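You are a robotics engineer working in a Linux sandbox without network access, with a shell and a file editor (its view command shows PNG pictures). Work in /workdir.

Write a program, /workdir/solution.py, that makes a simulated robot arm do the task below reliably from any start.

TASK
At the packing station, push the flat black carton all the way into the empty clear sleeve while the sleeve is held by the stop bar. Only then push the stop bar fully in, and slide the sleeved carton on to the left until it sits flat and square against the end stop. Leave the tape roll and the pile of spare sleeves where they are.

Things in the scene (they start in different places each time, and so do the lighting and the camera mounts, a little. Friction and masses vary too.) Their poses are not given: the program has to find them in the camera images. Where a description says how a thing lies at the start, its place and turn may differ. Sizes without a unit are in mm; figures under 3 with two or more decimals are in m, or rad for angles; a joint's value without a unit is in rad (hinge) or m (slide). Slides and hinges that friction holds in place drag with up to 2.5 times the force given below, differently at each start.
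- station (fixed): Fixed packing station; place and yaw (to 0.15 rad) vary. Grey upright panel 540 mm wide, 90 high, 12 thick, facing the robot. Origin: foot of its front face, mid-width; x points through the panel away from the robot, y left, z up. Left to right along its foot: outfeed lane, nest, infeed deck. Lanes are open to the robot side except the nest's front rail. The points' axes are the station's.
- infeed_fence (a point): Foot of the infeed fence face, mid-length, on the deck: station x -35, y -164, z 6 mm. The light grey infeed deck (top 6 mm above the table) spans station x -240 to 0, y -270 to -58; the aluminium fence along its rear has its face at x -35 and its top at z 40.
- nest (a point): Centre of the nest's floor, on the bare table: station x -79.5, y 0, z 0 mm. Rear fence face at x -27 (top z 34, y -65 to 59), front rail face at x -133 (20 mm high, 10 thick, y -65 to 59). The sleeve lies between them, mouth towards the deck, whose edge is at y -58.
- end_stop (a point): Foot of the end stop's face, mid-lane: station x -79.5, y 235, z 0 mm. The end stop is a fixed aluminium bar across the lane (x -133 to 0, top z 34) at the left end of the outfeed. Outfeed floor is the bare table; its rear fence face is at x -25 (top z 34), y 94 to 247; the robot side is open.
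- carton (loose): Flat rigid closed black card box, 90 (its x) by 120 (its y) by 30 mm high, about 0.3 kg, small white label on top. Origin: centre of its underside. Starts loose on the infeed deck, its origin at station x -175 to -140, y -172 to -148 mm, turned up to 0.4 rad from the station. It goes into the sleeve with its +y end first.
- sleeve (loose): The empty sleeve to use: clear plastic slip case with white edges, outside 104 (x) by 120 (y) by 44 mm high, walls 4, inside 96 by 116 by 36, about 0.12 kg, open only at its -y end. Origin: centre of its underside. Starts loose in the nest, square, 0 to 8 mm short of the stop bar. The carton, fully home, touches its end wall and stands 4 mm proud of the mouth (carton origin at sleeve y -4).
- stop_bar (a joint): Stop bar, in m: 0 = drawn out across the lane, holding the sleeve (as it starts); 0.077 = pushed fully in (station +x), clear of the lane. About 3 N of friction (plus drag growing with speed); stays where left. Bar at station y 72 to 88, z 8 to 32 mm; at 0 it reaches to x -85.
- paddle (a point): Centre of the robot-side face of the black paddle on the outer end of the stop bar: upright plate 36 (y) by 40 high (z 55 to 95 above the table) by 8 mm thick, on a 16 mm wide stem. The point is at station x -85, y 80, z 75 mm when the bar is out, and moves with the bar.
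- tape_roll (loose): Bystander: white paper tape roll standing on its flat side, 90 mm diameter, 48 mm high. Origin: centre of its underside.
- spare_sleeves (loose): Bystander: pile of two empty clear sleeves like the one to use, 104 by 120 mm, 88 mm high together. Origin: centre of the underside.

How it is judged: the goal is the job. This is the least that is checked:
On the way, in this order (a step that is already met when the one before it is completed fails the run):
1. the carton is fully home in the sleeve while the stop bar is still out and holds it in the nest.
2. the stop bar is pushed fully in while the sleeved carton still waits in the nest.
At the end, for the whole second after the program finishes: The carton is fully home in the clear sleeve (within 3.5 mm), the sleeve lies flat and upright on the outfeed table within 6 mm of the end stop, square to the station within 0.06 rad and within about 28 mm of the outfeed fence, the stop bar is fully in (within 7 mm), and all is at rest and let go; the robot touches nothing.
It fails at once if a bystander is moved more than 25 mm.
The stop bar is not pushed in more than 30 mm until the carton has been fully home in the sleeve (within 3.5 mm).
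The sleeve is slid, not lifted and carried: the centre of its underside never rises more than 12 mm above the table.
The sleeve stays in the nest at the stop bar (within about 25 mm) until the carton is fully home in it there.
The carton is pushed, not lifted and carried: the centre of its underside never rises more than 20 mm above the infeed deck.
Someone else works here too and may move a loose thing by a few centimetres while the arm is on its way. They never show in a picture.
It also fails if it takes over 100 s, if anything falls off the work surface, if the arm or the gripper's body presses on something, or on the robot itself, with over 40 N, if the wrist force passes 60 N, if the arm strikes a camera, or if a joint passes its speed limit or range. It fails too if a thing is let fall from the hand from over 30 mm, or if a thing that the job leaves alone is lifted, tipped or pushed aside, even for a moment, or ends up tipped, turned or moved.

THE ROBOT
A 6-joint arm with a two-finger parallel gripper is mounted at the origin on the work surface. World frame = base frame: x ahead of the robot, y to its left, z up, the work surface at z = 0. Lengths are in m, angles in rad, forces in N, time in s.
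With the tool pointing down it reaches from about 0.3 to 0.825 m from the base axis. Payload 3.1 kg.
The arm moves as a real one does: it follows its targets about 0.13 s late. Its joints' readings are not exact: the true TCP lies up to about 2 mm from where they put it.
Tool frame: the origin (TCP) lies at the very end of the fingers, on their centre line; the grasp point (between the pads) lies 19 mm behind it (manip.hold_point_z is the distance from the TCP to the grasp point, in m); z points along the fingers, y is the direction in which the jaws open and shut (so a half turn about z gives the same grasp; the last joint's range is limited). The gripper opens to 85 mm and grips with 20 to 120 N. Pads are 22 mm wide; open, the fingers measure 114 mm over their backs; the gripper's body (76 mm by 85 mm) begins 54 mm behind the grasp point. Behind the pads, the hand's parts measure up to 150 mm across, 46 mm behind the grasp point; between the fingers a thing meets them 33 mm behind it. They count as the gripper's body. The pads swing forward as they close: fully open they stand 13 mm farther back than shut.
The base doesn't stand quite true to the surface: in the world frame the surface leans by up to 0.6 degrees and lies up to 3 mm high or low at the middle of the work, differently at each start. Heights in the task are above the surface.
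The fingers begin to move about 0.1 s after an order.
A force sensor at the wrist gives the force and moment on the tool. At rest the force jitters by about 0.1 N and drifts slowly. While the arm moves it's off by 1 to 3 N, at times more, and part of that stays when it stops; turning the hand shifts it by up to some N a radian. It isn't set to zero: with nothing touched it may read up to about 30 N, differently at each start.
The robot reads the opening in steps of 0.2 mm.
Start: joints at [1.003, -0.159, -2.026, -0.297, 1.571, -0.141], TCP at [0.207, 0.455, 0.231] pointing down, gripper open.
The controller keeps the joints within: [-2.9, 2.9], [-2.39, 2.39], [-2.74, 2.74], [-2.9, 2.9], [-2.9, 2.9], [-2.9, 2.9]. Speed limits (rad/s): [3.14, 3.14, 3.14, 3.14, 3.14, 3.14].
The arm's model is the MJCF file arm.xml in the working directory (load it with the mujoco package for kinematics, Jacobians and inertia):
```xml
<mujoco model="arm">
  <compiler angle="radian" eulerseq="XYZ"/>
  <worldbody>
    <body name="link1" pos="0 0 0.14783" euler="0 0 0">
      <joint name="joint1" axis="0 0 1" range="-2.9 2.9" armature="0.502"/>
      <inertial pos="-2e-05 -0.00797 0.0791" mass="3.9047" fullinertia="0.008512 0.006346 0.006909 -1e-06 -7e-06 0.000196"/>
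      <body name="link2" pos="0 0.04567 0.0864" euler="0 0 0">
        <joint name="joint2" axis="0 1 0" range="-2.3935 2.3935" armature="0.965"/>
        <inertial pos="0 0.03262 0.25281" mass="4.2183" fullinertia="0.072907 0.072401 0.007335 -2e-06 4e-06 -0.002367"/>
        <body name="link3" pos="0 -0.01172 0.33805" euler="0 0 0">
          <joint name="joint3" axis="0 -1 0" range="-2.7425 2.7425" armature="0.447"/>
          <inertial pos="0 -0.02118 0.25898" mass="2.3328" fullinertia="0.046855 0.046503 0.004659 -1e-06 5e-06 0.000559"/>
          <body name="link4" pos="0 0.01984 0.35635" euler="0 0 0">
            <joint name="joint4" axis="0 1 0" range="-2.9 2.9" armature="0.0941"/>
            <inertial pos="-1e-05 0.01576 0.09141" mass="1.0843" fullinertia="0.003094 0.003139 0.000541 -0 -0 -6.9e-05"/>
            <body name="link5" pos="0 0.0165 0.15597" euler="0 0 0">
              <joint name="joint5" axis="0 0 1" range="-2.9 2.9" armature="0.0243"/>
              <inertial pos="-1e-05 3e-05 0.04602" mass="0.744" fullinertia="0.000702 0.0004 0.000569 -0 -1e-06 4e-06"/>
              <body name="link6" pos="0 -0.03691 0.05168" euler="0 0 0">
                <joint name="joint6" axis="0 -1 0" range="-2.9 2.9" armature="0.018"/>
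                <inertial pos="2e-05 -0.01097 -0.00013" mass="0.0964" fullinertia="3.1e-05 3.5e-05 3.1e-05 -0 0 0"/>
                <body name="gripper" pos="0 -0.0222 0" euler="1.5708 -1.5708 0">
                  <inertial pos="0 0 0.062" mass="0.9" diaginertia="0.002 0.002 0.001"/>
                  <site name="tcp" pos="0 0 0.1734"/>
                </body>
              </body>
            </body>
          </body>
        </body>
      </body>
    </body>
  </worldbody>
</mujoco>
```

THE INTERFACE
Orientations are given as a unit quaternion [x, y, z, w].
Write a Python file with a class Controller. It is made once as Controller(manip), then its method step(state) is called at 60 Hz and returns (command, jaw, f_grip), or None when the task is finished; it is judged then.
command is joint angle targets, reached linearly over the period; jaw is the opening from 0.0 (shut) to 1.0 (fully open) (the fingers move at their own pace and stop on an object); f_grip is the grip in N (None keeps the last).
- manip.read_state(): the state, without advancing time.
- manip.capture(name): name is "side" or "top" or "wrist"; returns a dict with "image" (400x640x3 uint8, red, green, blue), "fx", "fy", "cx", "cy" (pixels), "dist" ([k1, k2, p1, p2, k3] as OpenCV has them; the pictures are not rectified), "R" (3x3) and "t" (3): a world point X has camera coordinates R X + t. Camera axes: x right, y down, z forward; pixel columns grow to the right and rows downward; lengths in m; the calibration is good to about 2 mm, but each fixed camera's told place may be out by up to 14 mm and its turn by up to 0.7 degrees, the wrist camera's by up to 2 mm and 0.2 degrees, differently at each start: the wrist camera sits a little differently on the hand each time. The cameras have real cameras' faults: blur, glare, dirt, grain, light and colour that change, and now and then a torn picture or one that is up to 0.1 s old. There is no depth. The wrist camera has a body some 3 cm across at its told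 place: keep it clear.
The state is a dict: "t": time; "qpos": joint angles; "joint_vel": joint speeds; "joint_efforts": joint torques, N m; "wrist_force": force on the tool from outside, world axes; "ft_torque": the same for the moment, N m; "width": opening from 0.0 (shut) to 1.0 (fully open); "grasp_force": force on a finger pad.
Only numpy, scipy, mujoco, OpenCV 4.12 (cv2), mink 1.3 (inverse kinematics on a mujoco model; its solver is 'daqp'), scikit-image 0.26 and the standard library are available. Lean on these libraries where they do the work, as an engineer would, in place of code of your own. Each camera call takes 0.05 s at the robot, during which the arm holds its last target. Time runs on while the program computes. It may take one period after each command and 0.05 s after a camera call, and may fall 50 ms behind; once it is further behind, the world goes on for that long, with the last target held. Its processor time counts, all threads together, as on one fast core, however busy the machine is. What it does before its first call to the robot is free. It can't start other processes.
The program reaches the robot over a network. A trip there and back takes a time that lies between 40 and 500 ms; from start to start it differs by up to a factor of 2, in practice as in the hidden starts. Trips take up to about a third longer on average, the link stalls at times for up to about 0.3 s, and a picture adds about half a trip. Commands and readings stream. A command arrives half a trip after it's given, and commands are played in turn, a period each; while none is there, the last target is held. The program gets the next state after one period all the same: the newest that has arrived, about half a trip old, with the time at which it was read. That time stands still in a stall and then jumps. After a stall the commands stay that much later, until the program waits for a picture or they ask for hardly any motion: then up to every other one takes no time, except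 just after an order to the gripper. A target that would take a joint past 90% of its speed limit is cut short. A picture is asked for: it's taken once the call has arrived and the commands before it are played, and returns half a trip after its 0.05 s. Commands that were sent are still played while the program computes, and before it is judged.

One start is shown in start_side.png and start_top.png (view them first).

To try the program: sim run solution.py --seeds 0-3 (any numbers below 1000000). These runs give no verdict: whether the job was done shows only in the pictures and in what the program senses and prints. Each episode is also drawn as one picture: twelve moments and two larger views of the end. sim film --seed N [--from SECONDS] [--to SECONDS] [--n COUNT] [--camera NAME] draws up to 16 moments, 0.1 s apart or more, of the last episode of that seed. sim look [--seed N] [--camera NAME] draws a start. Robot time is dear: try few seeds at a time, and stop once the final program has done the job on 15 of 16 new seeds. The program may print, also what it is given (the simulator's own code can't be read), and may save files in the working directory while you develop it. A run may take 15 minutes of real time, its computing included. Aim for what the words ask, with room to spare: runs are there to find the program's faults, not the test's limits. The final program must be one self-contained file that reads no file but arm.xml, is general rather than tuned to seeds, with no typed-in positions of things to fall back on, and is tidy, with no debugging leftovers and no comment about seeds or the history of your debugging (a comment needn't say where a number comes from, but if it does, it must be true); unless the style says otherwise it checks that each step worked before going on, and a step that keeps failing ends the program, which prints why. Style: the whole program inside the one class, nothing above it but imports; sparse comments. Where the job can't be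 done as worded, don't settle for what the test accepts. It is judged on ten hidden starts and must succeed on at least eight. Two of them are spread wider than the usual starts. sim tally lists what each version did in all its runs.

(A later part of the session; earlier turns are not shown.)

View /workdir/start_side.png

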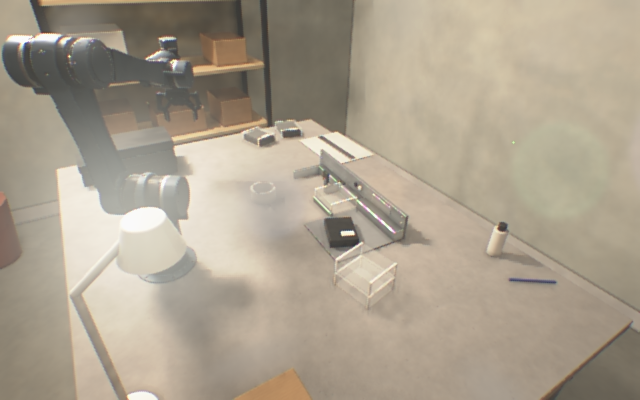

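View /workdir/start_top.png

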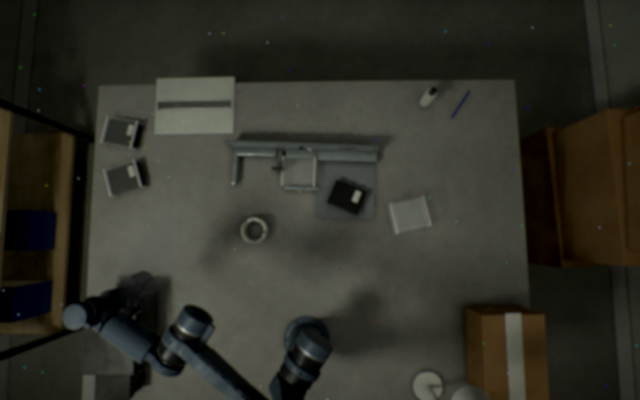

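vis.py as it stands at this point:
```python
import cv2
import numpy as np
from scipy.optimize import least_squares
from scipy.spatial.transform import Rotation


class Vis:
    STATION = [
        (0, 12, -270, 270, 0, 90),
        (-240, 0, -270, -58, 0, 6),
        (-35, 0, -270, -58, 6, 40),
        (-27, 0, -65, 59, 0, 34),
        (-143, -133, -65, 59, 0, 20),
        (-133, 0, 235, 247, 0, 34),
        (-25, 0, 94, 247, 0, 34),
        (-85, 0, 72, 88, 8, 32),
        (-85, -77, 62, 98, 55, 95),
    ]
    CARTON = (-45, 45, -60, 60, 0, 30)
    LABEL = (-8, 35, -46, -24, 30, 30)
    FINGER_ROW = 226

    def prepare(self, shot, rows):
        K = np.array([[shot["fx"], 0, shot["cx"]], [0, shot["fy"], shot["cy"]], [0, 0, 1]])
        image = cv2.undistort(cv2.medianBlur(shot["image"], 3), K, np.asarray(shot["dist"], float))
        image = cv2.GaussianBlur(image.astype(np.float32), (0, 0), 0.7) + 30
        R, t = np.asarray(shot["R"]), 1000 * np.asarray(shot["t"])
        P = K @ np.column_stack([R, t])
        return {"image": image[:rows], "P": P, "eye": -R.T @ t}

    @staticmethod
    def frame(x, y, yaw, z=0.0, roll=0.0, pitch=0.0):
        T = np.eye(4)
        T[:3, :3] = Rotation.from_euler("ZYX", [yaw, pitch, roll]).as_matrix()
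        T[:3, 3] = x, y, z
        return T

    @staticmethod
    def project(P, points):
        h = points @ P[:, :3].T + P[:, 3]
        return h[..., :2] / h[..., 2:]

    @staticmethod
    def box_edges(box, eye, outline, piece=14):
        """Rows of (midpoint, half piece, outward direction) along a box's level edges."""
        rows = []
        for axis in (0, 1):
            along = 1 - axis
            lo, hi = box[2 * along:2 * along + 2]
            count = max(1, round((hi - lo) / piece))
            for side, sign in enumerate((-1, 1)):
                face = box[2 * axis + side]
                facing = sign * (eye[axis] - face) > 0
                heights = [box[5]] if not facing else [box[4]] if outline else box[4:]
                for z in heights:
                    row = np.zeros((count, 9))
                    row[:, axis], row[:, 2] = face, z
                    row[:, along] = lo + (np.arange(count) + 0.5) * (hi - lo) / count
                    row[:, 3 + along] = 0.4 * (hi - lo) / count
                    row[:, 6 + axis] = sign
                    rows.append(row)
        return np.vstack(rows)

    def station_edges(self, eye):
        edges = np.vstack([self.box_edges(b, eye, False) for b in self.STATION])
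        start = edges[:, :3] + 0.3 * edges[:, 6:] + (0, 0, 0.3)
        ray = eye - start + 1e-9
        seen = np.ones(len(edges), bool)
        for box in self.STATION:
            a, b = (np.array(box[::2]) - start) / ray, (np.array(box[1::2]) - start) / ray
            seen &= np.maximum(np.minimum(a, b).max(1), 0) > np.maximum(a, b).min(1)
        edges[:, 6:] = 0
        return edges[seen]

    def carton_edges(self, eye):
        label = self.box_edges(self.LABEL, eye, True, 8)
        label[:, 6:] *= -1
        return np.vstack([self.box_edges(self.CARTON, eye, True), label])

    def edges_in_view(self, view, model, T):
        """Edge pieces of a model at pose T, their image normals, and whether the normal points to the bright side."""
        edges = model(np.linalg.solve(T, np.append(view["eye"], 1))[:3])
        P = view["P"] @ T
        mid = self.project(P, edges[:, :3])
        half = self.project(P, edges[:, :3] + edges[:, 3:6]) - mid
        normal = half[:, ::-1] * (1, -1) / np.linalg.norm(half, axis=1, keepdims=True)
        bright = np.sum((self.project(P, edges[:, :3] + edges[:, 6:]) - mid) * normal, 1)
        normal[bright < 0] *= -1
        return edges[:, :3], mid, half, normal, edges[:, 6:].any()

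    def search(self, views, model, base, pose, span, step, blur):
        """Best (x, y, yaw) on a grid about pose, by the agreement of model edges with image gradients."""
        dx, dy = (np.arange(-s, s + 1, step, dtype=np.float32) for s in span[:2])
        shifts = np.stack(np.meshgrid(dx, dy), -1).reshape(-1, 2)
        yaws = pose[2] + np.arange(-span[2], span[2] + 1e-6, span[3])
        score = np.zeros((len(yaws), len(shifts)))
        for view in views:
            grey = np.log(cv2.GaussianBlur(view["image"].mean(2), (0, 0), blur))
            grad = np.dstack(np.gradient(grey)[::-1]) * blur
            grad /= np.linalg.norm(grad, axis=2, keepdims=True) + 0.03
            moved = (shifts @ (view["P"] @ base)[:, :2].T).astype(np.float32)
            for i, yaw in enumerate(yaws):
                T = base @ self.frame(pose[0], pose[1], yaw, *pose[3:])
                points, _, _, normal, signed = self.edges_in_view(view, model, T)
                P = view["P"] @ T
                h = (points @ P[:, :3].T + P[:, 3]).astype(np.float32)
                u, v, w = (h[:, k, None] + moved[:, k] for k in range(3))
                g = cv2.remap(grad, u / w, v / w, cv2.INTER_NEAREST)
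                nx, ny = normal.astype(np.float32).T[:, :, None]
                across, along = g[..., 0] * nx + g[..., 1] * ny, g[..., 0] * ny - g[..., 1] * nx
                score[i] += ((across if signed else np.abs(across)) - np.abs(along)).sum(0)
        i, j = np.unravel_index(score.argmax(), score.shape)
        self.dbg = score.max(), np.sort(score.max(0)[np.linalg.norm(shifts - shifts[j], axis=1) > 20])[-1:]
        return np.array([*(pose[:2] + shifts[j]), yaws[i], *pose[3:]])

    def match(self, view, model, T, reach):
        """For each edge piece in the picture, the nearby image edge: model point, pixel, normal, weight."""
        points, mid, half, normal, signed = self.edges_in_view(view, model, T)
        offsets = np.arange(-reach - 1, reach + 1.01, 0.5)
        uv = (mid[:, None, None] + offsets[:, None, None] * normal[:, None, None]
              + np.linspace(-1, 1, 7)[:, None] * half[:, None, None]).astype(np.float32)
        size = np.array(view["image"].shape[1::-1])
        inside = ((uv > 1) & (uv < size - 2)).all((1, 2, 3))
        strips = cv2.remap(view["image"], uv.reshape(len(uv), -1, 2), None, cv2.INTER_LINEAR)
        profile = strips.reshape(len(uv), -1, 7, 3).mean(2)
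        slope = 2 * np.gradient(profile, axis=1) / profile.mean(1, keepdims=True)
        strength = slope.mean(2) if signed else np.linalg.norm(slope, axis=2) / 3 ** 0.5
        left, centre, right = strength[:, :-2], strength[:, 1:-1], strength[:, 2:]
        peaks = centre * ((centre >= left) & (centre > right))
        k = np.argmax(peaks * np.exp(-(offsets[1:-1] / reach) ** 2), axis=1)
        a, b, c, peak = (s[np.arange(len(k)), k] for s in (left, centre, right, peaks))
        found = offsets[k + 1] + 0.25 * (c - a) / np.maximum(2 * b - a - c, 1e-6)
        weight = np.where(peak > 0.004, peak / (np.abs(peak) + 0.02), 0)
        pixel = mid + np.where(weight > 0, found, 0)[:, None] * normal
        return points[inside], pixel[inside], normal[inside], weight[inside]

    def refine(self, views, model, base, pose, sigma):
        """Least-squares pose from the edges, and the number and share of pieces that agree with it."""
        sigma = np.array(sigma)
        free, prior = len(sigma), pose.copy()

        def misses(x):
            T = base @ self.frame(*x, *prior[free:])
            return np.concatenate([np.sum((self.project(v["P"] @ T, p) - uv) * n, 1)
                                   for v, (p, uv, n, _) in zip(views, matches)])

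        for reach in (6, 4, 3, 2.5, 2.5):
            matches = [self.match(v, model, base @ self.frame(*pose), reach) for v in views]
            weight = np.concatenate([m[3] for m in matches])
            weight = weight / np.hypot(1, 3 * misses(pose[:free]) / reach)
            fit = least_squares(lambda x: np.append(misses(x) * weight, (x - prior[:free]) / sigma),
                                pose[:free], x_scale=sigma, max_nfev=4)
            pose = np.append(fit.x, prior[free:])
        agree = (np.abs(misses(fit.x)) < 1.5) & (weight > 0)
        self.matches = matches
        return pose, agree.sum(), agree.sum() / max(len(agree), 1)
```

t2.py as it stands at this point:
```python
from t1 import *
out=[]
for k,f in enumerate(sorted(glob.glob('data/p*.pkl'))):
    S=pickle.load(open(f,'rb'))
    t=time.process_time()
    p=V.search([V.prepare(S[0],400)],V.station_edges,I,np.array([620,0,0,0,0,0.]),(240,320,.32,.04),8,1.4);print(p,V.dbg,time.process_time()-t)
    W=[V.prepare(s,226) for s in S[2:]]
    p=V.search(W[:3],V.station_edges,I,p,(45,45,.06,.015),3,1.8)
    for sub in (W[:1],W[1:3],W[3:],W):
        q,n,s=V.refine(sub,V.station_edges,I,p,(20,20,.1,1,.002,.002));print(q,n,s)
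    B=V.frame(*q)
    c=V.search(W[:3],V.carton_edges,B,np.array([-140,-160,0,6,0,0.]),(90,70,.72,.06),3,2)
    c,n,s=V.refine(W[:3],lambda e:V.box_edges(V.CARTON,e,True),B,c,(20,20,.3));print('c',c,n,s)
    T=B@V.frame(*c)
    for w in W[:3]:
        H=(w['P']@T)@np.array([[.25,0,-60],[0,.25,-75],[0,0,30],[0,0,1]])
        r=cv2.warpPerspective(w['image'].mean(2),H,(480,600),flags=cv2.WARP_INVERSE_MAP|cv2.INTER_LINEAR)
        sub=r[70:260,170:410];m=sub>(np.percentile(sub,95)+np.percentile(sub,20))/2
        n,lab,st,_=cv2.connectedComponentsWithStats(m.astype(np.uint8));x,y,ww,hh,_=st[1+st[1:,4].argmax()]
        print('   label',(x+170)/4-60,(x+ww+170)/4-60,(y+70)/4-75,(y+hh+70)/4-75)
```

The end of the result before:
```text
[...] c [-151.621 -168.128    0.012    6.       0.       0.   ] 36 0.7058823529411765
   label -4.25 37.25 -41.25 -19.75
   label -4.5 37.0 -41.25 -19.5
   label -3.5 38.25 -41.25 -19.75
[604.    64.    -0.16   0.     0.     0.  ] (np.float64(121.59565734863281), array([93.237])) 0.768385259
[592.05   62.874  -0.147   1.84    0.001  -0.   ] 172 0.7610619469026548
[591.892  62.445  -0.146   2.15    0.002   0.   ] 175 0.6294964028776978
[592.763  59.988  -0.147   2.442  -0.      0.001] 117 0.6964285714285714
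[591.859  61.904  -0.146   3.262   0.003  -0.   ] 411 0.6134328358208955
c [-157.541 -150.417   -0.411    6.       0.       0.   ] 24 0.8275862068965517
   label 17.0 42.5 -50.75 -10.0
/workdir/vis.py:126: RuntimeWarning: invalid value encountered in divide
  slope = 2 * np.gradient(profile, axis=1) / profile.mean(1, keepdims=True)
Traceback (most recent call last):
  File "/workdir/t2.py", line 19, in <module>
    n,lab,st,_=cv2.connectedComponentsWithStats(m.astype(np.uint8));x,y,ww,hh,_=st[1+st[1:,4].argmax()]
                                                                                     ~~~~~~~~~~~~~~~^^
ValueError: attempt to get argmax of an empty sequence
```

```bash
cd /workdir; sed -i 's/None, cv2.INTER_LINEAR)/None, cv2.INTER_LINEAR, borderMode=cv2.BORDER_REPLICATE)/; s/LABEL = .*/LABEL = (-4, 37.5, -41, -19.5, 30, 30)/' vis.py; sed -i 's/^    for w in W\[:3\]:/    for w in (W[:3] if k!=1 else W[3:4]):/' t2.py; python t2.py | grep -v '^\[[56]..\.[0-9]'; python t1.py | grep carton
```

```text
[596.    88.     0.04   0.     0.     0.  ] (np.float64(130.01991271972656), array([111.191])) 1.752204682
c [-151.638 -168.09     0.012    6.       0.       0.   ] 36 0.7058823529411765
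   label -4.25 37.25 -41.25 -19.75
   label -4.5 37.0 -41.5 -19.5
   label -3.5 38.25 -41.25 -20.0
[604.    64.    -0.16   0.     0.     0.  ] (np.float64(121.59565734863281), array([93.237])) 0.4567551620000003
c [-157.742 -150.401   -0.416    6.       0.       0.   ] 24 0.8275862068965517
   label -4.25 39.0 -40.75 -17.5
[676.    64.     0.12   0.     0.     0.  ] (np.float64(110.98448181152344), array([99.499])) 0.4098903920000003
c [-154.651 -171.719    0.03     6.       0.       0.   ] 69 0.8961038961038961
   label -6.25 35.0 -41.25 -19.75
   label -17.5 41.75 -17.75 -10.0
   label -5.5 36.25 -40.25 -18.75
[668.    64.    -0.12   0.     0.     0.  ] (np.float64(110.01643371582031), array([103.435])) 1.6043674229999993
c [-165.128 -158.141   -0.281    6.       0.       0.   ] 31 0.543859649122807
   label -6.0 35.25 -38.5 -17.0
   label -6.25 34.5 -38.75 -17.25
   label -5.0 36.5 -38.5 -16.75
  carton [-151.812 -168.358    0.009] 35 1.0 (np.float64(26.752696990966797), array([7.192])) 0.05032491683959961
  carton [-152.169 -168.427    0.008] 25 0.78125 (np.float64(24.67228126525879), array([7.313])) 0.05011272430419922
  carton [-150.833 -168.346    0.003] 25 0.78125 (np.float64(23.028736114501953), array([6.734])) 0.054860830307006836
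  carton [-151.538 -169.315    0.011] 31 0.8857142857142857 (np.float64(25.802770614624023), array([10.487])) 0.0685570240020752
  carton [-157.938 -149.975   -0.414] 15 0.9375 (np.float64(12.089237213134766), array([4.907])) 0.0517578125
  carton [-143.391 -158.852   -0.37 ] 9 0.9 (np.float64(6.429953575134277), array([4.717])) 0.05080389976501465
  carton [-157.397 -149.71    -0.392] 8 1.0 (np.float64(6.122286796569824), array([5.003])) 0.05089616775512695
  carton [-156.568 -149.681   -0.408] 27 0.7941176470588235 (np.float64(22.79222297668457), array([6.515])) 0.04958176612854004
  carton [-155.132 -171.757    0.017] 40 0.8695652173913043 (np.float64(31.951396942138672), array([8.839])) 0.051373958587646484
  carton [-154.978 -174.713    0.036] 16 1.0 (np.float64(11.355045318603516), array([9.632])) 0.050454139709472656
  carton [-154.661 -171.217    0.025] 42 0.9130434782608695 (np.float64(30.9033145904541), array([6.898])) 0.05105280876159668
  carton [-156.043 -174.445    0.026] 42 0.9130434782608695 (np.float64(29.609556198120117), array([7.143])) 0.05064249038696289
  carton [-165.047 -155.216   -0.311] 26 0.6666666666666666 (np.float64(26.53995704650879), array([7.325])) 0.06110692024230957
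  carton [-166.677 -155.299   -0.282] 21 0.7241379310344828 (np.float64(22.71957015991211), array([6.218])) 0.0670633316040039
  carton [-165.075 -155.526   -0.285] 21 0.6774193548387096 (np.float64(22.382871627807617), array([5.555])) 0.06987524032592773
  carton [-160.242 -157.465   -0.289] 21 0.5833333333333334 (np.float64(22.4958553314209), array([9.647])) 0.0584409236907959
```

```bash
cd /workdir; cat > solution.py <<'E'
from collections import deque

import cv2
import mink
import mujoco
import numpy as np
from scipy.optimize import least_squares
from scipy.spatial.transform import Rotation


class Controller:
    """Squares the carton on the fence, sleeves it, pushes the stop bar in and slides the pack to the end stop.

    Lengths are in mm. Hand poses are (x, y, z, yaw); things' poses are (x, y, yaw, z, roll, pitch).
    """

    class Failure(Exception):
        pass

    # Boxes are (x0, x1, y0, y1, z0, z1) in their owner's frame.
    FIXED = [
        (0, 12, -270, 270, 0, 90),
        (-240, 0, -270, -58, 0, 6),
        (-35, 0, -270, -58, 6, 40),
        (-27, 0, -65, 59, 0, 34),
        (-143, -133, -65, 59, 0, 20),
        (-133, 0, 235, 247, 0, 34),
        (-25, 0, 94, 247, 0, 34),
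    ]
    BAR = [(-85, 0, 72, 88, 8, 32), (-85, -77, 62, 98, 55, 95)]
    CARTON = (-45, 45, -60, 60, 0, 30)
    LABEL = (-5, 36, -40.5, -19.5, 30, 30)

    # The carton's origin against the fence, home in the nest and at the end stop.
    LANE_X, HOME_Y, END_Y = -80, 8, 171
    MOUTH_Y = (-121, -103)
    PADDLE_X, PADDLE_Y, BAR_TRAVEL = -85, 80, 77

    HALF_PAD, STANDOFF = 11, 15
    PUSH_Z, HOVER_Z, PADDLE_Z, CLEAR_Z, SURVEY_Z = 18, 60, 70, 120, 220
    SIDE_JAW, END_JAW = 50 / 85, 30 / 85
    FINGER_ROW = 226
    FAST, CAREFUL, CREEP = 35, 10, 5
    JAM_FORCE, SEAT_FORCE = 13, 7
    RATE, TRIES = 60, 3

    def __init__(self, manip):
        cv2.setNumThreads(1)
        self.manip = manip
        model = mujoco.MjModel.from_xml_path("arm.xml")
        self.commanded, self.sensed = mink.Configuration(model), mink.Configuration(model)
        self.reach = mink.FrameTask("tcp", "site", position_cost=1.0, orientation_cost=1.0)
        self.forces, self.times = deque(maxlen=30), deque(maxlen=4)
        self.state = self.hand = self.station = self.carton = None
        self.jaw = self.SIDE_JAW
        self.bar_in = False
        self.script = self.job()

    def step(self, state):
        self.state = state
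        self.forces.append(np.array(state["wrist_force"]))
        self.times.append(state["t"])
        try:
            return next(self.script, None)
        except self.Failure as why:
            print(f"Stopped: {why}")
            return None

    # The job

    def job(self):
        self.commanded.update(self.state["qpos"])
        self.hand = self.sensed_hand()
        yield from self.attempt(self.survey, "the station was not found")
        yield from self.attempt(self.sleeve_carton, "the carton would not go home in the sleeve")
        yield from self.attempt(self.push_bar, "the stop bar would not go fully in")
        yield from self.attempt(self.slide_out, "the pack would not seat against the end stop")
        yield from self.wait(0.3)
        print("Done")

    def attempt(self, action, why):
        for _ in range(self.TRIES):
            if (yield from action()):
                return
        yield from self.rise(self.CLEAR_Z)
        yield from self.wait(0.3)
        raise self.Failure(why)

    def survey(self):
        if self.station is not None:
            yield from self.move(self.at(-300, 350, self.SURVEY_Z, 0))
        top = self.prepare(self.manip.capture("top"), None)
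        within_reach = np.array([620.0, 0, 0, 0, 0, 0])
        self.station = self.search([top], self.station_edges, np.eye(4), within_reach, (240, 320, 0.32, 0.04), 8, 1.4)
        views = []
        for y in (120, -140):
            yield from self.move(self.at(-170, y, self.SURVEY_Z, 0))
            views.append((yield from self.picture()))
        rough = self.search(views, self.station_edges, np.eye(4), self.station, (48, 48, 0.075, 0.015), 3, 1.8)
        pose, count, share = self.refine(views, self.station_edges, np.eye(4), rough, (20, 20, 0.1, 1, 0.002, 0.002))
        if count < 120 or share < 0.45:
            return False
        self.station = pose
        self.carton = self.fit_carton(views[-1], np.array([-140.0, -164, 0, 6, 0, 0]), (105, 90, 0.78, 0.06))
        return self.carton is not None

    def sleeve_carton(self):
        if self.carton[1] < self.MOUTH_Y[1] and not (yield from self.square_carton()):
            return False
        if not (yield from self.get_behind(self.end_stance, self.END_JAW, self.in_lane)):
            return False
        legs = [(self.MOUTH_Y[0], self.FAST), (self.MOUTH_Y[1], self.CAREFUL), (self.HOME_Y - 8, self.FAST)]
        return (yield from self.push_along_lane(legs, self.HOME_Y))

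    def square_carton(self):
        if not (yield from self.get_behind(self.side_stance, self.SIDE_JAW, lambda: True)):
            return False
        x, y, yaw = self.carton[:3]
        run = max(self.LANE_X - 8 - x, 0)
        goal_y = y + np.clip(np.clip(y, -185, -150) - y, -0.35 * run, 0.35 * run)
        lead = 45 + self.HALF_PAD
        legs = [(self.side_stance(self.carton, 2), self.FAST)] if run else []
        for part in np.linspace(0, 1, 11)[1:] if run else []:
            carton = x + part * run, y + part * (goal_y - y), yaw * max(0, 1 - part / 0.7)
            legs.append((self.side_stance(carton, 0), self.FAST))
        seated, stop = yield from self.push(legs, (self.LANE_X - lead, goal_y, self.PUSH_Z, 0), (1, 0, 0))
        self.carton[:3] = stop[0] + lead, stop[1], stop[3]
        yield from self.rise(self.HOVER_Z)
        return seated

    def push_bar(self):
        self.jaw = 0.0
        x = self.PADDLE_X - self.HALF_PAD
        yield from self.rise(self.CLEAR_Z)
        yield from self.move(self.at(x - self.STANDOFF, self.PADDLE_Y, self.CLEAR_Z, 0))
        if not (yield from self.descend(self.PADDLE_Z)):
            return False
        legs = [((x + self.BAR_TRAVEL - 8, self.PADDLE_Y, self.PADDLE_Z, 0), 0.7 * self.FAST)]
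        end = x + self.BAR_TRAVEL, self.PADDLE_Y, self.PADDLE_Z, 0
        self.bar_in, _ = yield from self.push(legs, end, (1, 0, 0), drag=9)
        yield from self.rise(self.CLEAR_Z)
        return self.bar_in

    def slide_out(self):
        if not (yield from self.get_behind(self.end_stance, self.END_JAW, lambda: True)):
            return False
        legs = [(self.HOME_Y + 28, 2 * self.CAREFUL), (self.END_Y - 8, self.FAST)]
        if not (yield from self.push_along_lane(legs, self.END_Y)):
            return False
        yield from self.rise(self.CLEAR_Z)
        yield from self.watch_carton()
        return abs(self.carton[1] - self.END_Y) < 6 and abs(self.carton[2]) < 0.06

    def push_along_lane(self, legs, seat_y):
        lead = 60 + self.HALF_PAD

        def behind(y):
            return self.LANE_X, y - lead, self.PUSH_Z, np.pi / 2

        legs = [(behind(y), speed) for y, speed in legs if y > self.carton[1] - self.STANDOFF]
        seated, stop = yield from self.push(legs, behind(seat_y), (0, 1, 0))
        self.carton[:3] = self.LANE_X, stop[1] + lead, 0
        self.carton[3] = 6 if self.carton[1] < -58 else 4
        yield from self.rise(self.HOVER_Z)
        return seated

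    def in_lane(self):
        return abs(self.carton[0] - self.LANE_X) < 5 and abs(self.carton[2]) < 0.06

    def side_stance(self, carton, gap):
        x, y, yaw = carton[:3]
        back = 45 + self.HALF_PAD + gap
        return x - back * np.cos(yaw), y - back * np.sin(yaw), self.PUSH_Z, yaw

    def end_stance(self, carton, gap):
        return self.LANE_X, carton[1] - 60 - self.HALF_PAD - gap, self.PUSH_Z, np.pi / 2

    def get_behind(self, stance, jaw, ready):
        """Lowers the fingers beside the carton, looking again on the way in case it has been moved."""
        self.jaw = jaw
        for _ in range(self.TRIES + 1):
            x, y, _, yaw = stance(self.carton, self.STANDOFF)
            above = self.at(x, y, self.HOVER_Z, yaw)
            if self.local(self.hand)[2] > self.CLEAR_Z - 1:
                yield from self.move(self.at(x, y, self.CLEAR_Z, yaw))
            yield from self.move(above)
            moved = yield from self.watch_carton()
            if not ready():
                return False
            if moved or not (yield from self.descend(self.PUSH_Z)):
                continue
            if not (yield from self.watch_carton()):
                return True
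            yield from self.move(above)
        return False

    def watch_carton(self):
        """Measures the carton afresh and tells whether it lies elsewhere than thought."""
        for _ in range(self.TRIES):
            view = yield from self.picture()
            pose = self.fit_carton(view, self.carton, (54, 54, 0.48, 0.06))
            if pose is not None:
                change, self.carton = pose - self.carton, pose
                return np.hypot(*change[:2]) > 7 or abs(change[2]) > 0.1
            yield from self.rise(self.local(self.hand)[2] + 50)
        raise self.Failure("the carton cannot be seen")

    # Motion

    def at(self, x, y, z, yaw):
        return np.append((self.frame(*self.station) @ (x, y, z, 1))[:3], self.station[2] + yaw)

    def local(self, hand):
        place = np.linalg.solve(self.frame(*self.station), np.append(hand[:3], 1))
        return np.append(place[:3], hand[3] - self.station[2])

    def sensed_hand(self):
        self.sensed.update(self.state["qpos"])
        T = self.sensed.get_transform_frame_to_world("tcp", "site").as_matrix()
        return np.append(1000 * T[:3, 3], np.arctan2(T[1, 0], T[0, 0]))

    def force(self, count):
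        return np.mean(list(self.forces)[-count:], axis=0)

    def command(self, hand):
        self.hand = np.array(hand)
        down = mink.SO3.from_rpy_radians(np.pi, 0.0, hand[3])
        self.reach.set_target(mink.SE3.from_rotation_and_translation(down, self.hand[:3] / 1000))
        for _ in range(2):
            self.commanded.integrate_inplace(mink.solve_ik(self.commanded, [self.reach], 1.0, "daqp", 1e-6), 1.0)
        return self.commanded.q, self.jaw, 60.0

    def wait(self, seconds):
        for _ in range(round(seconds * self.RATE)):
            yield self.command(self.hand)

    def settle(self):
        """Waits until the readings show the hand at rest on its target."""
        for _ in range(self.RATE):
            yield self.command(self.hand)
            if np.linalg.norm((self.sensed_hand() - self.hand) * (1, 1, 1, 100)) < 1.0:
                break
        yield from self.wait(0.15)

    def move(self, goal):
        start, change = self.hand, goal - self.hand
        distance = np.linalg.norm(change[:3])
        seconds = max(0.25, distance / 280, np.sqrt(distance / 220), abs(change[3]) / 1.0)
        for u in np.linspace(0, 1, round(seconds * self.RATE) + 1)[1:]:
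            yield self.command(start + change * u ** 3 * (10 - 15 * u + 6 * u * u))

    def rise(self, z):
        x, y, now, yaw = self.local(self.hand)
        if z > now + 1:
            yield from self.move(self.at(x, y, z, yaw))

    def glide(self, goal, speed, blocked):
        """Moves at an even speed, pausing while the readings stall; False if blocked on the way."""
        start = self.hand
        steps = int(np.linalg.norm(goal[:3] - start[:3]) / speed * self.RATE) + 1
        done = 0
        while done < steps:
            if blocked():
                return False
            done += self.times[0] < self.times[-1]
            yield self.command(start + (goal - start) * done / steps)
        return True

    def descend(self, z):
        yield from self.settle()
        above, rest = self.hand, self.force(8)
        x, y, _, yaw = self.local(above)

        def blocked():
            return self.force(2)[2] - rest[2] > self.SEAT_FORCE

        if (yield from self.glide(self.at(x, y, z, yaw), self.FAST, blocked)):
            yield from self.settle()
            if not blocked():
                return True
        yield from self.move(above)
        return False

    def push(self, legs, seat, direction, drag=0):
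        """Follows the legs, creeps on until the load seats, and backs off.

        Returns whether it seated where expected, and the hand's pose where it stopped.
        """
        rest = self.force(8)
        direction = np.append(direction, 0)
        axis = self.frame(*self.station)[:3, :3] @ direction[:3]

        def jammed():
            return np.linalg.norm(self.force(2) - rest) > self.JAM_FORCE + drag

        clear = True
        for goal, speed in legs:
            clear = clear and (yield from self.glide(self.at(*goal), speed, jammed))
        seated = False
        if clear:
            sliding = np.clip((rest - self.force(15)) @ axis, 0, 4 + drag)

            def pressing():
                return (rest - self.force(2)) @ axis > sliding + self.SEAT_FORCE or jammed()

            seated = not (yield from self.glide(self.at(*(seat + 7 * direction)), self.CREEP, pressing))
        stop = self.local(self.sensed_hand())
        yield from self.glide(self.at(*(stop - 2 * direction)), 3 * self.FAST, lambda: False)
        yield from self.move(self.at(*(stop - self.STANDOFF * direction)))
        return seated and (seat - stop) @ direction < 6, stop

    # Vision

    def picture(self):
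        yield from self.settle()
        return self.prepare(self.manip.capture("wrist"), self.FINGER_ROW)

    def fit_carton(self, view, guess, span):
        base = self.frame(*self.station)
        rough = self.search([view], self.carton_edges, base, guess, span, 3, 2.5)
        pose, count, share = self.refine([view], self.carton_edges, base, rough, (10, 10, 0.2))
        return pose if count >= 14 and share > 0.4 else None

    @staticmethod
    def prepare(shot, rows):
        K = np.array([[shot["fx"], 0, shot["cx"]], [0, shot["fy"], shot["cy"]], [0, 0, 1]])
        image = cv2.undistort(cv2.medianBlur(shot["image"], 3), K, np.asarray(shot["dist"], float))
        image = cv2.GaussianBlur(image[:rows].astype(np.float32), (0, 0), 0.7) + 30
        R, t = np.asarray(shot["R"]), 1000 * np.asarray(shot["t"])
        return {"image": image, "P": K @ np.column_stack([R, t]), "eye": -R.T @ t}

    @staticmethod
    def frame(x, y, yaw, z, roll, pitch):
        T = np.eye(4)
        T[:3, :3] = Rotation.from_euler("ZYX", [yaw, pitch, roll]).as_matrix()
        T[:3, 3] = x, y, z
        return T

    @staticmethod
    def project(P, points):
        h = points @ P[:, :3].T + P[:, 3]
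        return h[:, :2] / h[:, 2:]

    @staticmethod
    def box_edges(box, eye, outline, piece=14):
        """Rows of (midpoint, half piece, outward direction) along a box's level edges."""
        rows = []
        for axis, along in ((0, 1), (1, 0)):
            lo, hi = box[2 * along:2 * along + 2]
            count = max(1, round((hi - lo) / piece))
            for side, sign in enumerate((-1, 1)):
                face = box[2 * axis + side]
                facing = sign * (eye[axis] - face) > 0
                for z in [box[5]] if not facing else [box[4]] if outline else box[4:]:
                    row = np.zeros((count, 9))
                    row[:, axis], row[:, 2] = face, z
                    row[:, along] = lo + (np.arange(count) + 0.5) * (hi - lo) / count
                    row[:, 3 + along] = 0.4 * (hi - lo) / count
                    row[:, 6 + axis] = sign
                    rows.append(row)
        return np.vstack(rows)

    def station_edges(self, eye):
        boxes = self.FIXED + self.BAR
        edges = np.vstack([self.box_edges(box, eye, False) for box in boxes])
        start = edges[:, :3] + 0.3 * edges[:, 6:] + (0, 0, 0.3)
        ray = eye - start + 1e-9
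        seen = np.ones(len(edges), bool)
        for box in boxes:
            a, b = (np.array(box[::2]) - start) / ray, (np.array(box[1::2]) - start) / ray
            seen &= np.maximum(np.minimum(a, b).max(1), 0) > np.maximum(a, b).min(1)
        edges[:, 6:] = 0  # either side may be the brighter one
        return edges[seen]

    def carton_edges(self, eye):
        label = self.box_edges(self.LABEL, eye, True, 8)
        label[:, 6:] *= -1
        return np.vstack([self.box_edges(self.CARTON, eye, True), label])

    def edges_in_view(self, view, model, T):
        """A model's edge pieces in the image; where the bright side is known, the normals point to it."""
        edges = model(np.linalg.solve(T, np.append(view["eye"], 1))[:3])
        P = view["P"] @ T
        mid = self.project(P, edges[:, :3])
        half = self.project(P, edges[:, :3] + edges[:, 3:6]) - mid
        normal = half[:, ::-1] * (1, -1) / np.linalg.norm(half, axis=1, keepdims=True)
        bright = np.sum((self.project(P, edges[:, :3] + edges[:, 6:]) - mid) * normal, 1)
        normal[bright < 0] *= -1
        return edges[:, :3], mid, half, normal, edges[:, 6:].any()

    def search(self, views, model, base, pose, span, step, blur):
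        """The pose whose edges best follow the image gradients, on a grid of span (x, y, yaw, yaw step)."""
        dx, dy = (np.arange(-s, s + 1, step) for s in span[:2])
        shifts = np.stack(np.meshgrid(dx, dy), -1).reshape(-1, 2)
        yaws = pose[2] + np.arange(-span[2], span[2] + 1e-6, span[3])
        score = np.zeros((len(yaws), len(shifts)))
        for view in views:
            grey = np.log(cv2.GaussianBlur(view["image"].mean(2), (0, 0), blur))
            grad = np.dstack(np.gradient(grey)[::-1]) * blur
            grad /= np.linalg.norm(grad, axis=2, keepdims=True) + 0.03
            moved = np.einsum("ij,nj->in", (view["P"] @ base)[:, :2], shifts).astype(np.float32)
            for i, yaw in enumerate(yaws):
                T = base @ self.frame(pose[0], pose[1], yaw, *pose[3:])
                points, _, _, normals, signed = self.edges_in_view(view, model, T)
                P = view["P"] @ T
                for h, (nx, ny) in zip(np.float32(points @ P[:, :3].T + P[:, 3]), np.float32(normals)):
                    u, v, w = (h[:, None] + moved).reshape(3, len(dy), -1)
                    gx, gy = cv2.remap(grad, u / w, v / w, cv2.INTER_NEAREST).reshape(-1, 2).T
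                    across = gx * nx + gy * ny
                    score[i] += (across if signed else np.abs(across)) - np.abs(gx * ny - gy * nx)
        i, j = np.unravel_index(score.argmax(), score.shape)
        return np.array([*(pose[:2] + shifts[j]), yaws[i], *pose[3:]])

    def match(self, view, model, T, reach):
        """For each edge piece in the picture: model point, nearby edge pixel, normal and weight."""
        points, mid, half, normal, signed = self.edges_in_view(view, model, T)
        offsets = np.arange(-reach - 1, reach + 1.01, 0.5)
        uv = np.float32(mid[:, None, None] + offsets[:, None, None] * normal[:, None, None]
                        + np.linspace(-1, 1, 7)[:, None] * half[:, None, None])
        inside = ((uv > 1) & (uv < np.array(view["image"].shape[1::-1]) - 2)).all((1, 2, 3))
        strips = cv2.remap(view["image"], uv.reshape(len(uv), -1, 2), None, cv2.INTER_LINEAR,
                           borderMode=cv2.BORDER_REPLICATE)
        profile = strips.reshape(len(uv), -1, 7, 3).mean(2)
        slope = 2 * np.gradient(profile, axis=1) / profile.mean(1, keepdims=True)
        strength = slope.mean(2) if signed else np.sqrt(np.mean(slope ** 2, axis=2))
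        left, centre, right = strength[:, :-2], strength[:, 1:-1], strength[:, 2:]
        peaks = centre * ((centre >= left) & (centre > right))
        k = np.argmax(peaks * np.exp(-(offsets[1:-1] / reach) ** 2), axis=1)
        a, b, c, peak = (s[np.arange(len(k)), k] for s in (left, centre, right, peaks))
        found = offsets[k + 1] + 0.25 * (c - a) / np.maximum(2 * b - a - c, 1e-6)
        weight = np.where(peak > 0.004, peak / (np.abs(peak) + 0.02), 0)
        pixel = mid + np.where(weight > 0, found, 0)[:, None] * normal
        return points[inside], pixel[inside], normal[inside], weight[inside]

    def refine(self, views, model, base, rough, sigma):
        """Robust edge fit of the pose's first len(sigma) values; also the count and share of pieces that agree."""
        free = len(sigma)
        x, held = rough[:free], rough[free:]

        def misses(values):
            T = base @ self.frame(*values, *held)
            return np.concatenate([np.sum((self.project(view["P"] @ T, points) - pixel) * normal, 1)
                                   for view, (points, pixel, normal, _) in zip(views, matches)])

        for reach in (6, 4, 3, 2.5, 2.5):
            matches = [self.match(view, model, base @ self.frame(*x, *held), reach) for view in views]
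            weight = np.concatenate([m[3] for m in matches]) / np.hypot(1, 3 * misses(x) / reach)
            x = least_squares(lambda v: np.append(misses(v) * weight, (v - rough[:free]) / sigma),
                              x, x_scale=sigma, max_nfev=4).x
        agree = (np.abs(misses(x)) < 2) & (weight > 0)
        return np.append(x, held), agree.sum(), agree.sum() / max(len(agree), 1)
E
cat > devtail.py <<'E'

import pickle, time, os
np.set_printoptions(precision=3, suppress=True, linewidth=150)
Base = Controller
class Controller(Base):
    def __init__(s, manip):
        s.log=[]; s.fits=[]
        super().__init__(manip)
    def step(s, st):
        r = super().step(st)
        if s.station is not None:
            s.log.append([st['t'],*s.local(s.hand),*s.local(s.sensed_hand()),*(s.frame(*s.station)[:3,:3].T@st['wrist_force']),st['width']])
        if r is None:
            name=f"data/r_{s.station[0]:.0f}_{s.station[1]:.0f}.pkl"; print(name)
            pickle.dump((np.array(s.log),s.fits),open(name,'wb'))
        return r
    def refine(s,views,model,base,rough,sigma):
        r=super().refine(views,model,base,rough,sigma)
        print(f"{s.state['t']:.1f} {model.__name__[:4]} {r[0][:len(sigma)]} n={r[1]} {r[2]:.2f}", '' if len(sigma)<6 else f'top {s.station[:3]}')
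        s.fits.append(([dict(v,image=np.uint8(v['image']-30)) for v in views],model.__name__,base,r[0].copy(),None if s.carton is None else s.carton.copy()))
        return r
    def push(s,legs,seat,direction,drag=0):
        rest=s.force(8); k=len(s.log)
        r=yield from super().push(legs,seat,direction,drag)
        F=np.array(s.log[k:])[:,9:12]-s.frame(*s.station)[:3,:3].T@rest
        print(f"{s.state['t']:.1f} PUSH {r[0]} over={(r[1]-seat)[:3]@direction:.1f} peak={F[np.linalg.norm(F,axis=1).argmax()].round(1)} med={np.median(F,0).round(1)}")
        return r
    def descend(s,z):
        r=yield from super().descend(z)
        if not r: print('DESCENT BLOCKED')
        return r
E
cat > go.sh <<'E'
cat solution.py devtail.py > dev.py; sim run dev.py --seeds $1
E
sh go.sh 0
```

```text
seed 0: ran (72.66 s, 0.88 s of it while the program computed)
  peaks (forces smoothed over 0.04 s; joint_speed as a share of its limit): {'wrist_N': 34.93, 'joint_speed': 0.69}
  printed:
    4.7 stat [591.376  62.164  -0.148   2.85    0.002   0.002] n=351 0.86 top [604.    64.    -0.16]
    4.7 cart [-155.059 -150.333   -0.409] n=42 1.00 
    7.5 cart [-155.004 -150.144   -0.407] n=37 0.80 
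    9.6 cart [-153.754 -150.415   -0.417] n=23 0.66 
    15.1 PUSH True over=2.5 peak=[-22.5   0.9  20.7] med=[-1.3  0.3  0.9]
    17.6 cart [ -77.23  -152.44     0.003] n=28 0.78 
    19.8 cart [ -76.79  -152.131    0.005] n=22 0.65 
    29.4 PUSH True over=-0.9 peak=[ -4.7 -12.6   6.4] med=[-0.3 -1.3  0. ]
    40.7 PUSH True over=1.6 peak=[-27.9  -7.1  21.2] med=[-5.5 -0.3  5.2]
    44.0 cart [-80.663  14.593   0.003] n=15 0.42 
    45.6 cart [-77.618  13.963  -0.005] n=22 0.61 
    48.9 cart [-78.853   4.075   0.004] n=17 0.61 
    50.7 cart [-77.63  -13.393  -0.007] n=20 0.51 
    52.0 cart [-77.852   5.106   0.004] n=26 0.76 
    53.2 cart [-77.6    14.643  -0.004] n=21 0.60 
    54.1 cart [-77.639  13.877  -0.005] n=22 0.61 
    56.5 cart [-78.855   4.048   0.005] n=17 0.61 
    58.4 cart [-77.802 -13.336  -0.012] n=19 0.49 
    59.5 cart [-77.708   5.115   0.001] n=26 0.76 
    60.7 cart [-77.55   14.699  -0.004] n=21 0.58 
    61.7 cart [-77.674  13.825  -0.004] n=22 0.61 
    64.2 cart [-78.913   4.147   0.002] n=17 0.61 
    66.1 cart [-77.629  14.845  -0.003] n=20 0.59 
    67.5 cart [-77.633  14.039  -0.004] n=21 0.58 
    69.7 cart [-78.896   4.15    0.003] n=17 0.61 
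    Stopped: the pack would not seat against the end stop
    data/r_591_62.pkl
seed 0 drawn, picture: /workdir/pics/film_6_0.png
1 run
```

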